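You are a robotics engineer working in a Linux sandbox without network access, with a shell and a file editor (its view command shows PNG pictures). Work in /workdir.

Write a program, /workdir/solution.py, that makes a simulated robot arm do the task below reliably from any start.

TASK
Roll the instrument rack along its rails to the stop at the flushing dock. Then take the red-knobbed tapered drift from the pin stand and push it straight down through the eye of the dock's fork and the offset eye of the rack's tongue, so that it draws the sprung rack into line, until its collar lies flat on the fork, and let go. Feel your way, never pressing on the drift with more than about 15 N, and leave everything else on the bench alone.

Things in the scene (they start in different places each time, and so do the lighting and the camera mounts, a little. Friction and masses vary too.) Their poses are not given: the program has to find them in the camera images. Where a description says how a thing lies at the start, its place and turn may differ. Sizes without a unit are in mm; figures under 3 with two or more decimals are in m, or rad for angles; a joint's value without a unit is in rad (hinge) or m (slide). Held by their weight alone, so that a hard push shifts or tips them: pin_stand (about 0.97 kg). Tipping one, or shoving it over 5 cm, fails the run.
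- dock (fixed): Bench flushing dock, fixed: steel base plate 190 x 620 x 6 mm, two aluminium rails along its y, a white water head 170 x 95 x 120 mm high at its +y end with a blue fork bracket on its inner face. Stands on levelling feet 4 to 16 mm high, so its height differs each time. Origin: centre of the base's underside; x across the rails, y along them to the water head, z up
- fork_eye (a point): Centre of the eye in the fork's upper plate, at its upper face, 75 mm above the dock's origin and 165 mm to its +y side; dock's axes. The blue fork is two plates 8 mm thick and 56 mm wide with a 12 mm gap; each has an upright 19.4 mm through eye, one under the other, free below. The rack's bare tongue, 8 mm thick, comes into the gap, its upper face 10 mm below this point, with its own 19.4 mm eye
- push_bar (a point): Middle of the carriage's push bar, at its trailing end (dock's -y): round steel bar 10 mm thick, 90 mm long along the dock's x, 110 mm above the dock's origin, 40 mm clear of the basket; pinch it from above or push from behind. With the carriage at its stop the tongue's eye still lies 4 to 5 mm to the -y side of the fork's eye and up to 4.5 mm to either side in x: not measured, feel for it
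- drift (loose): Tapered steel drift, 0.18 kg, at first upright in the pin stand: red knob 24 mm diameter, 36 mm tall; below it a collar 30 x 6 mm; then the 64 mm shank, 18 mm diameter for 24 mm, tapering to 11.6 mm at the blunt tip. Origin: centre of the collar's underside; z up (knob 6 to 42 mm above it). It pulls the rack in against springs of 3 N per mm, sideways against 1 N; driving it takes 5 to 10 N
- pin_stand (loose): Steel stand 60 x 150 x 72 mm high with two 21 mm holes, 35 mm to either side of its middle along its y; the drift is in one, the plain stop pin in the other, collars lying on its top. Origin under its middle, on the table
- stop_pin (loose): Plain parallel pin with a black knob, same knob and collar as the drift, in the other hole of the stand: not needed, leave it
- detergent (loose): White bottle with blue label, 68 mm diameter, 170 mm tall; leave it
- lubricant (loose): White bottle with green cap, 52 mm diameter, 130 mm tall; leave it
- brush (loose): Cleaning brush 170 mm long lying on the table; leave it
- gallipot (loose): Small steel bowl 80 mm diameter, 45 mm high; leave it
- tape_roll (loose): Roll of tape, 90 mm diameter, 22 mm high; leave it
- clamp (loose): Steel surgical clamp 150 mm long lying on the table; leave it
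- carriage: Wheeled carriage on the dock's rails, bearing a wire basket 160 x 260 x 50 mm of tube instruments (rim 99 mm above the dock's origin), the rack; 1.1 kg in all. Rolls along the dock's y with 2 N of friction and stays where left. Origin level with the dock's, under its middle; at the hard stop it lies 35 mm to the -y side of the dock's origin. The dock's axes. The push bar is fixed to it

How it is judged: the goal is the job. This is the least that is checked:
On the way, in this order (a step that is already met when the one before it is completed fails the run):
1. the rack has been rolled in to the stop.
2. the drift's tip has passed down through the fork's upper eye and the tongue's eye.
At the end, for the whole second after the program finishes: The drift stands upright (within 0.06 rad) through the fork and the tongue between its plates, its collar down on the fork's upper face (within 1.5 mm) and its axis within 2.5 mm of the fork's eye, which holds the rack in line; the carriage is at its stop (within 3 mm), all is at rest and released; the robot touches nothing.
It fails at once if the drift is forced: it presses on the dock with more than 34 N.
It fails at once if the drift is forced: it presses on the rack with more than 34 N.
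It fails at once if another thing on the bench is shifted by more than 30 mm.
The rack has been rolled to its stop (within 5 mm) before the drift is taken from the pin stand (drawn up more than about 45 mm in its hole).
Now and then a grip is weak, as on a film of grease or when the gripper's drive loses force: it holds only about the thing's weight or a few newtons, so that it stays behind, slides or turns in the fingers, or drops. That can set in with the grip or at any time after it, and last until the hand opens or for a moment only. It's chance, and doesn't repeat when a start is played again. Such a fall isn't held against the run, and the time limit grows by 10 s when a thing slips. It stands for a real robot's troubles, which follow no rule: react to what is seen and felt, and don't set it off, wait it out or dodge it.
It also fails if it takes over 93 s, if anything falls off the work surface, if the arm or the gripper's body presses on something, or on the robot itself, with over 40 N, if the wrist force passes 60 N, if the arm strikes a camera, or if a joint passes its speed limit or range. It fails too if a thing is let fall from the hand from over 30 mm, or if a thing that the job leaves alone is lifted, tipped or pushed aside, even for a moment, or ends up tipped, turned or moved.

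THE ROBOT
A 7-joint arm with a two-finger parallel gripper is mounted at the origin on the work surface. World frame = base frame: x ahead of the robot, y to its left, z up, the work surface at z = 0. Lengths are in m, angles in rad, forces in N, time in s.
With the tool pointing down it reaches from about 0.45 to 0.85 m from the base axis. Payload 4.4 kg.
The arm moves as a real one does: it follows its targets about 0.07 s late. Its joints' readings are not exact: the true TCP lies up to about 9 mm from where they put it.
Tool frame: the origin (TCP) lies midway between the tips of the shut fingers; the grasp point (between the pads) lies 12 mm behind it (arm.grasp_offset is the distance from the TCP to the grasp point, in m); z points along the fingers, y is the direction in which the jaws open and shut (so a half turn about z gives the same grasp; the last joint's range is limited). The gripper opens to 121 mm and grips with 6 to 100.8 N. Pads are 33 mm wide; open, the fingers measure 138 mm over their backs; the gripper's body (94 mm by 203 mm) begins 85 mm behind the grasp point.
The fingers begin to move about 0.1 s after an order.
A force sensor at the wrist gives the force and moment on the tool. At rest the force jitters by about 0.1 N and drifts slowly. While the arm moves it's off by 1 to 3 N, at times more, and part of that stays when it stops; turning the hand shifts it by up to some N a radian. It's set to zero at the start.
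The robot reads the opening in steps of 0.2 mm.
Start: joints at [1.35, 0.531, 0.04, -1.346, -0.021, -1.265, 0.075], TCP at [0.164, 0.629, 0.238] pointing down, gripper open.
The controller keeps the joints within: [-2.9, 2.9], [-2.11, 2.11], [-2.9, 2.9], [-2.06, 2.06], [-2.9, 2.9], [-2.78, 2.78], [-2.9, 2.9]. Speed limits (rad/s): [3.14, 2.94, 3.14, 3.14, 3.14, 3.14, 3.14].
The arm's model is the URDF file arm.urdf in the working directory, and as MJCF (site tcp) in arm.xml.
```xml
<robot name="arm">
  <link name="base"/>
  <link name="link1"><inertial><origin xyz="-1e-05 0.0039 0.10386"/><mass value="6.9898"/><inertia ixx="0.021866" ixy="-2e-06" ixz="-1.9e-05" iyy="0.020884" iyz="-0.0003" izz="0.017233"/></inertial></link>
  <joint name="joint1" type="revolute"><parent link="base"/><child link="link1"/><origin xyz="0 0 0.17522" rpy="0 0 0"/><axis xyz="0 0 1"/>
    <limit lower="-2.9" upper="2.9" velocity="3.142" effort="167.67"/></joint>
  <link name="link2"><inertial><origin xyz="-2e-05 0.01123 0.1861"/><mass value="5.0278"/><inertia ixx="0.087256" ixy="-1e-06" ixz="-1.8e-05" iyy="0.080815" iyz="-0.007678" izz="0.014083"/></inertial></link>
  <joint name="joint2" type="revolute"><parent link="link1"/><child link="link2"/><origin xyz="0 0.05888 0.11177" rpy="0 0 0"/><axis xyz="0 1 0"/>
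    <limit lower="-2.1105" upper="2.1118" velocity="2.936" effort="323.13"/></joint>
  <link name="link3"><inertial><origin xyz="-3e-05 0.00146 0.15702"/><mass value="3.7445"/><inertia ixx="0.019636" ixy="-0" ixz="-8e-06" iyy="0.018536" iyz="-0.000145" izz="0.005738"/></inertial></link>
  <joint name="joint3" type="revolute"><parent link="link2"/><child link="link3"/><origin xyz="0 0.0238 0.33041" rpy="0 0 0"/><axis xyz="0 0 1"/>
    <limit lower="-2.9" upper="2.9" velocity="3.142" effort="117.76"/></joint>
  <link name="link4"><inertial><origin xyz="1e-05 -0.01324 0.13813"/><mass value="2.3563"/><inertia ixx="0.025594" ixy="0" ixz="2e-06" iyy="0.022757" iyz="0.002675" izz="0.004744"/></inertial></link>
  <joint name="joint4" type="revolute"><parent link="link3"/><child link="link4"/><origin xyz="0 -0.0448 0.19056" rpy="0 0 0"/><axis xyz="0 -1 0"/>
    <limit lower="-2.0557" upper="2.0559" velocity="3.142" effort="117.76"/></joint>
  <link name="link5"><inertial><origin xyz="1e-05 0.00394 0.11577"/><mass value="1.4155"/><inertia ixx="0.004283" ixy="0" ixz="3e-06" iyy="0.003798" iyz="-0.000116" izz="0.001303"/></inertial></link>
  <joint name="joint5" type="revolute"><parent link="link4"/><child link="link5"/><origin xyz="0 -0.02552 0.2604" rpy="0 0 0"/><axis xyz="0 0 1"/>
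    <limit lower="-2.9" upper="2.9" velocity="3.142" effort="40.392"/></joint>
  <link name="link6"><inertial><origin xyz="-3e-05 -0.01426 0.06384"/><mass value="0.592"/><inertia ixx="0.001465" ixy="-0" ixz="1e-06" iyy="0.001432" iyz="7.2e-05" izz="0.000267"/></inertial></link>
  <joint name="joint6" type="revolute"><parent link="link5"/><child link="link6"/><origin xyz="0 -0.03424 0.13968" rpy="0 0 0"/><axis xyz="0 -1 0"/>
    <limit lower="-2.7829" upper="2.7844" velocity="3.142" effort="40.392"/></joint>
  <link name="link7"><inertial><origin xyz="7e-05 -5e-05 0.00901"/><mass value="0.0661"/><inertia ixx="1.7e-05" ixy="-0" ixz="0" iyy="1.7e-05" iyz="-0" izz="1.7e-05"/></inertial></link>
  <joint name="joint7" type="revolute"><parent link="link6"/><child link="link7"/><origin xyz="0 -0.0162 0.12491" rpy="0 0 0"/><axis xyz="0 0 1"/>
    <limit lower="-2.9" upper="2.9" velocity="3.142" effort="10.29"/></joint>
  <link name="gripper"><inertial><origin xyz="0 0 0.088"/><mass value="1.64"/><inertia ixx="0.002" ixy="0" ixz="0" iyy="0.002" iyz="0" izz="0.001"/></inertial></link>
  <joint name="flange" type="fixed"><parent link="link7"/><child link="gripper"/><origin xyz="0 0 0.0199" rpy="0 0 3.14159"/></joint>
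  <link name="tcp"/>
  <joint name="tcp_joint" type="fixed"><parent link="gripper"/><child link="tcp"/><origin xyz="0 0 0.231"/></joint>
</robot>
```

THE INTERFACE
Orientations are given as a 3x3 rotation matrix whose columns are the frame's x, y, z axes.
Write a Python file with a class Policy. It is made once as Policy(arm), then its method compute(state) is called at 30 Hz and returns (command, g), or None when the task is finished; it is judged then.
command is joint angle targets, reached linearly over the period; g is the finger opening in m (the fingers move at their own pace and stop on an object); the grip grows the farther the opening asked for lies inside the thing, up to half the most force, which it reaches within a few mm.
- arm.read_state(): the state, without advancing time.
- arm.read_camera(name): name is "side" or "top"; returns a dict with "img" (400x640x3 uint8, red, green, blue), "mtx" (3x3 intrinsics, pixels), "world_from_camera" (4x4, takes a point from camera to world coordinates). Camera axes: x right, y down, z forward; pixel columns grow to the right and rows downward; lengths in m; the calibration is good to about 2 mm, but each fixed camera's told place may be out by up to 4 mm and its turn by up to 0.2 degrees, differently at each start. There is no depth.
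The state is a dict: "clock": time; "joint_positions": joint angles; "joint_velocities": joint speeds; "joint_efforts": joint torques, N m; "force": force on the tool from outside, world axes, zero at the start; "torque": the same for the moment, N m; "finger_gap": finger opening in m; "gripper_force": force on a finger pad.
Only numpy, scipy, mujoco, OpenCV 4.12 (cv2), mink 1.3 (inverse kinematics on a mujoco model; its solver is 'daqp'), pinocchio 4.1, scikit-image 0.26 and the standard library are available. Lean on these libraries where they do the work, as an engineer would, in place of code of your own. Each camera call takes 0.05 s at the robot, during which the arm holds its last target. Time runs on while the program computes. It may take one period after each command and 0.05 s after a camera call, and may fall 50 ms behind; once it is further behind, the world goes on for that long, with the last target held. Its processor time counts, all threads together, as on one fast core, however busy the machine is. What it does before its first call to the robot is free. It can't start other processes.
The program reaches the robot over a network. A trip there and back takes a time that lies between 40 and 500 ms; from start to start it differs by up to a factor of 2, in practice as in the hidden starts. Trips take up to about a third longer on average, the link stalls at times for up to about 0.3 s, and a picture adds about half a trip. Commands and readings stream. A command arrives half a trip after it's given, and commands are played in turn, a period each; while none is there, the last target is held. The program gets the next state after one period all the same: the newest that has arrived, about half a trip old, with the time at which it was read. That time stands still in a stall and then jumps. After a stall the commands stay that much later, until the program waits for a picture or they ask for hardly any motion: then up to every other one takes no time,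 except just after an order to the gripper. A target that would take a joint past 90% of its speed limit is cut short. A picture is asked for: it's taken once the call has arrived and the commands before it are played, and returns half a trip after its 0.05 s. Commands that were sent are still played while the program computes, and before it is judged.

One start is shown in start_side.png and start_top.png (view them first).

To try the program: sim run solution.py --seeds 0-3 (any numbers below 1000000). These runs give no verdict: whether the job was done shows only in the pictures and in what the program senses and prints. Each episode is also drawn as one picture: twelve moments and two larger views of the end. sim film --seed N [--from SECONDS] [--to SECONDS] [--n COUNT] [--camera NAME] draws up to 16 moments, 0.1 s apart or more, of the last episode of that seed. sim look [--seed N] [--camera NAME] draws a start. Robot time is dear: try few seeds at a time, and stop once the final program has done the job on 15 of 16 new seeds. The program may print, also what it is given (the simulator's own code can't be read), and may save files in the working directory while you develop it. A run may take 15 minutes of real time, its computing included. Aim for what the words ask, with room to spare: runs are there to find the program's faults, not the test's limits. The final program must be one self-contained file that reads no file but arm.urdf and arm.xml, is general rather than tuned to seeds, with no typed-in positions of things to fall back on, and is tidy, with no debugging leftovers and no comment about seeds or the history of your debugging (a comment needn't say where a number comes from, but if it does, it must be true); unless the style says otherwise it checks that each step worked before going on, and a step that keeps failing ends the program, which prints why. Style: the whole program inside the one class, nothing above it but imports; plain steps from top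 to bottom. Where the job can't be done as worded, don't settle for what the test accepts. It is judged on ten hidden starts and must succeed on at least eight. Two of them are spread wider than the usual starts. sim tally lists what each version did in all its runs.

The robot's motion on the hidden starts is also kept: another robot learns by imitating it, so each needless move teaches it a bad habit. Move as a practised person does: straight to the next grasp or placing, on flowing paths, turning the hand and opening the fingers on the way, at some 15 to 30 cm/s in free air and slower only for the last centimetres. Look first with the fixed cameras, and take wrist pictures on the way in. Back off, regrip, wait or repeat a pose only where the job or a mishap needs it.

View /workdir/start_side.png

View /workdir/start_top.png

```bash
cd /workdir; ls -la; cat arm.xml; sim --help; sim run --help; sim look --help; nproc
```

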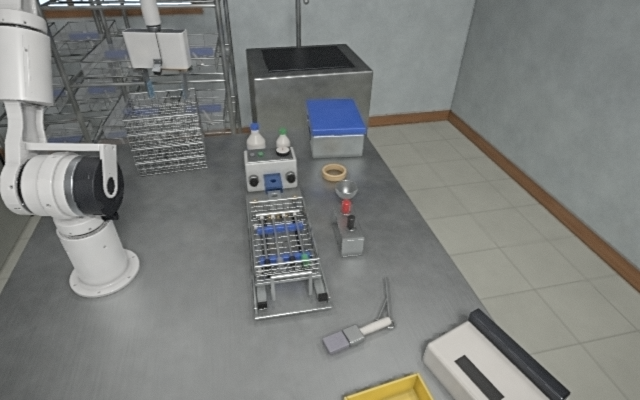

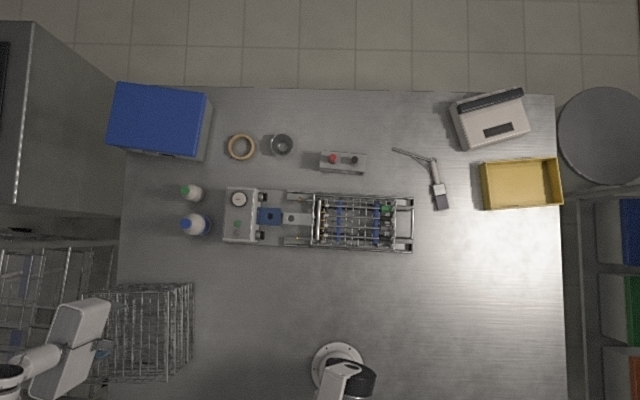

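```text
total 676
drwxr-xr-x  3 agent agent   4096 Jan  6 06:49 .
drwxr-xr-x 23 root  root    4096 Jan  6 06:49 ..
-rw-r--r--  1 agent agent   3484 Jan  1  1970 arm.urdf
-rw-r--r--  1 agent agent   2417 Jan  1  1970 arm.xml
drwxr-xr-x  2 agent agent   4096 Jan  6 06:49 pics
-rw-r--r--  1 agent agent 329525 Jan  1  1970 start_side.png
-rw-r--r--  1 agent agent 337628 Jan  1  1970 start_top.png
<mujoco model="arm">
  <compiler angle="radian" eulerseq="XYZ"/>
  <worldbody>
    <body name="link1" pos="0 0 0.17522" euler="0 0 0">
      <joint name="joint1" axis="0 0 1" range="-2.9 2.9" armature="4.79"/>
      <inertial pos="-1e-05 0.0039 0.10386" mass="6.9898" fullinertia="0.021866 0.020884 0.017233 -2e-06 -1.9e-05 -0.0003"/>
      <body name="link2" pos="0 0.05888 0.11177" euler="0 0 0">
        <joint name="joint2" axis="0 1 0" range="-2.1105 2.1118" armature="12.2"/>
        <inertial pos="-2e-05 0.01123 0.1861" mass="5.0278" fullinertia="0.087256 0.080815 0.014083 -1e-06 -1.8e-05 -0.007678"/>
        <body name="link3" pos="0 0.0238 0.33041" euler="0 0 0">
          <joint name="joint3" axis="0 0 1" range="-2.9 2.9" armature="2.65"/>
          <inertial pos="-3e-05 0.00146 0.15702" mass="3.7445" fullinertia="0.019636 0.018536 0.005738 -0 -8e-06 -0.000145"/>
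          <body name="link4" pos="0 -0.0448 0.19056" euler="0 0 0">
            <joint name="joint4" axis="0 -1 0" range="-2.0557 2.0559" armature="1.63"/>
            <inertial pos="1e-05 -0.01324 0.13813" mass="2.3563" fullinertia="0.025594 0.022757 0.004744 0 2e-06 0.002675"/>
            <body name="link5" pos="0 -0.02552 0.2604" euler="0 0 0">
              <joint name="joint5" axis="0 0 1" range="-2.9 2.9" armature="0.284"/>
              <inertial pos="1e-05 0.00394 0.11577" mass="1.4155" fullinertia="0.004283 0.003798 0.001303 0 3e-06 -0.000116"/>
              <body name="link6" pos="0 -0.03424 0.13968" euler="0 0 0">
                <joint name="joint6" axis="0 -1 0" range="-2.7829 2.7844" armature="0.27"/>
                <inertial pos="-3e-05 -0.01426 0.06384" mass="0.592" fullinertia="0.001465 0.001432 0.000267 -0 1e-06 7.2e-05"/>
                <body name="link7" pos="0 -0.0162 0.12491" euler="0 0 0">
                  <joint name="joint7" axis="0 0 1" range="-2.9 2.9" armature="0.0303"/>
                  <inertial pos="7e-05 -5e-05 0.00901" mass="0.0661" fullinertia="1.7e-05 1.7e-05 1.7e-05 -0 0 -0"/>
                  <body name="gripper" pos="0 0 0.0199" euler="0 0 3.14159">
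                    <inertial pos="0 0 0.088" mass="1.64" diaginertia="0.002 0.002 0.001"/>
                    <site name="tcp" pos="0 0 0.231"/>
                  </body>
                </body>
              </body>
            </body>
          </body>
        </body>
      </body>
    </body>
  </worldbody>
</mujoco>usage: sim [-h] {run,look,film,tally} ...

positional arguments:
  {run,look,film,tally}

options:
  -h, --help            show this help message and exit
usage: sim run [-h] [--seeds SEEDS] [--film] program

positional arguments:
  program

options:
  -h, --help     show this help message and exit
  --seeds SEEDS
  --film
usage: sim look [-h] [--seed SEED] [--camera CAMERA]

options:
  -h, --help       show this help message and exit
  --seed SEED
  --camera CAMERA
4
```

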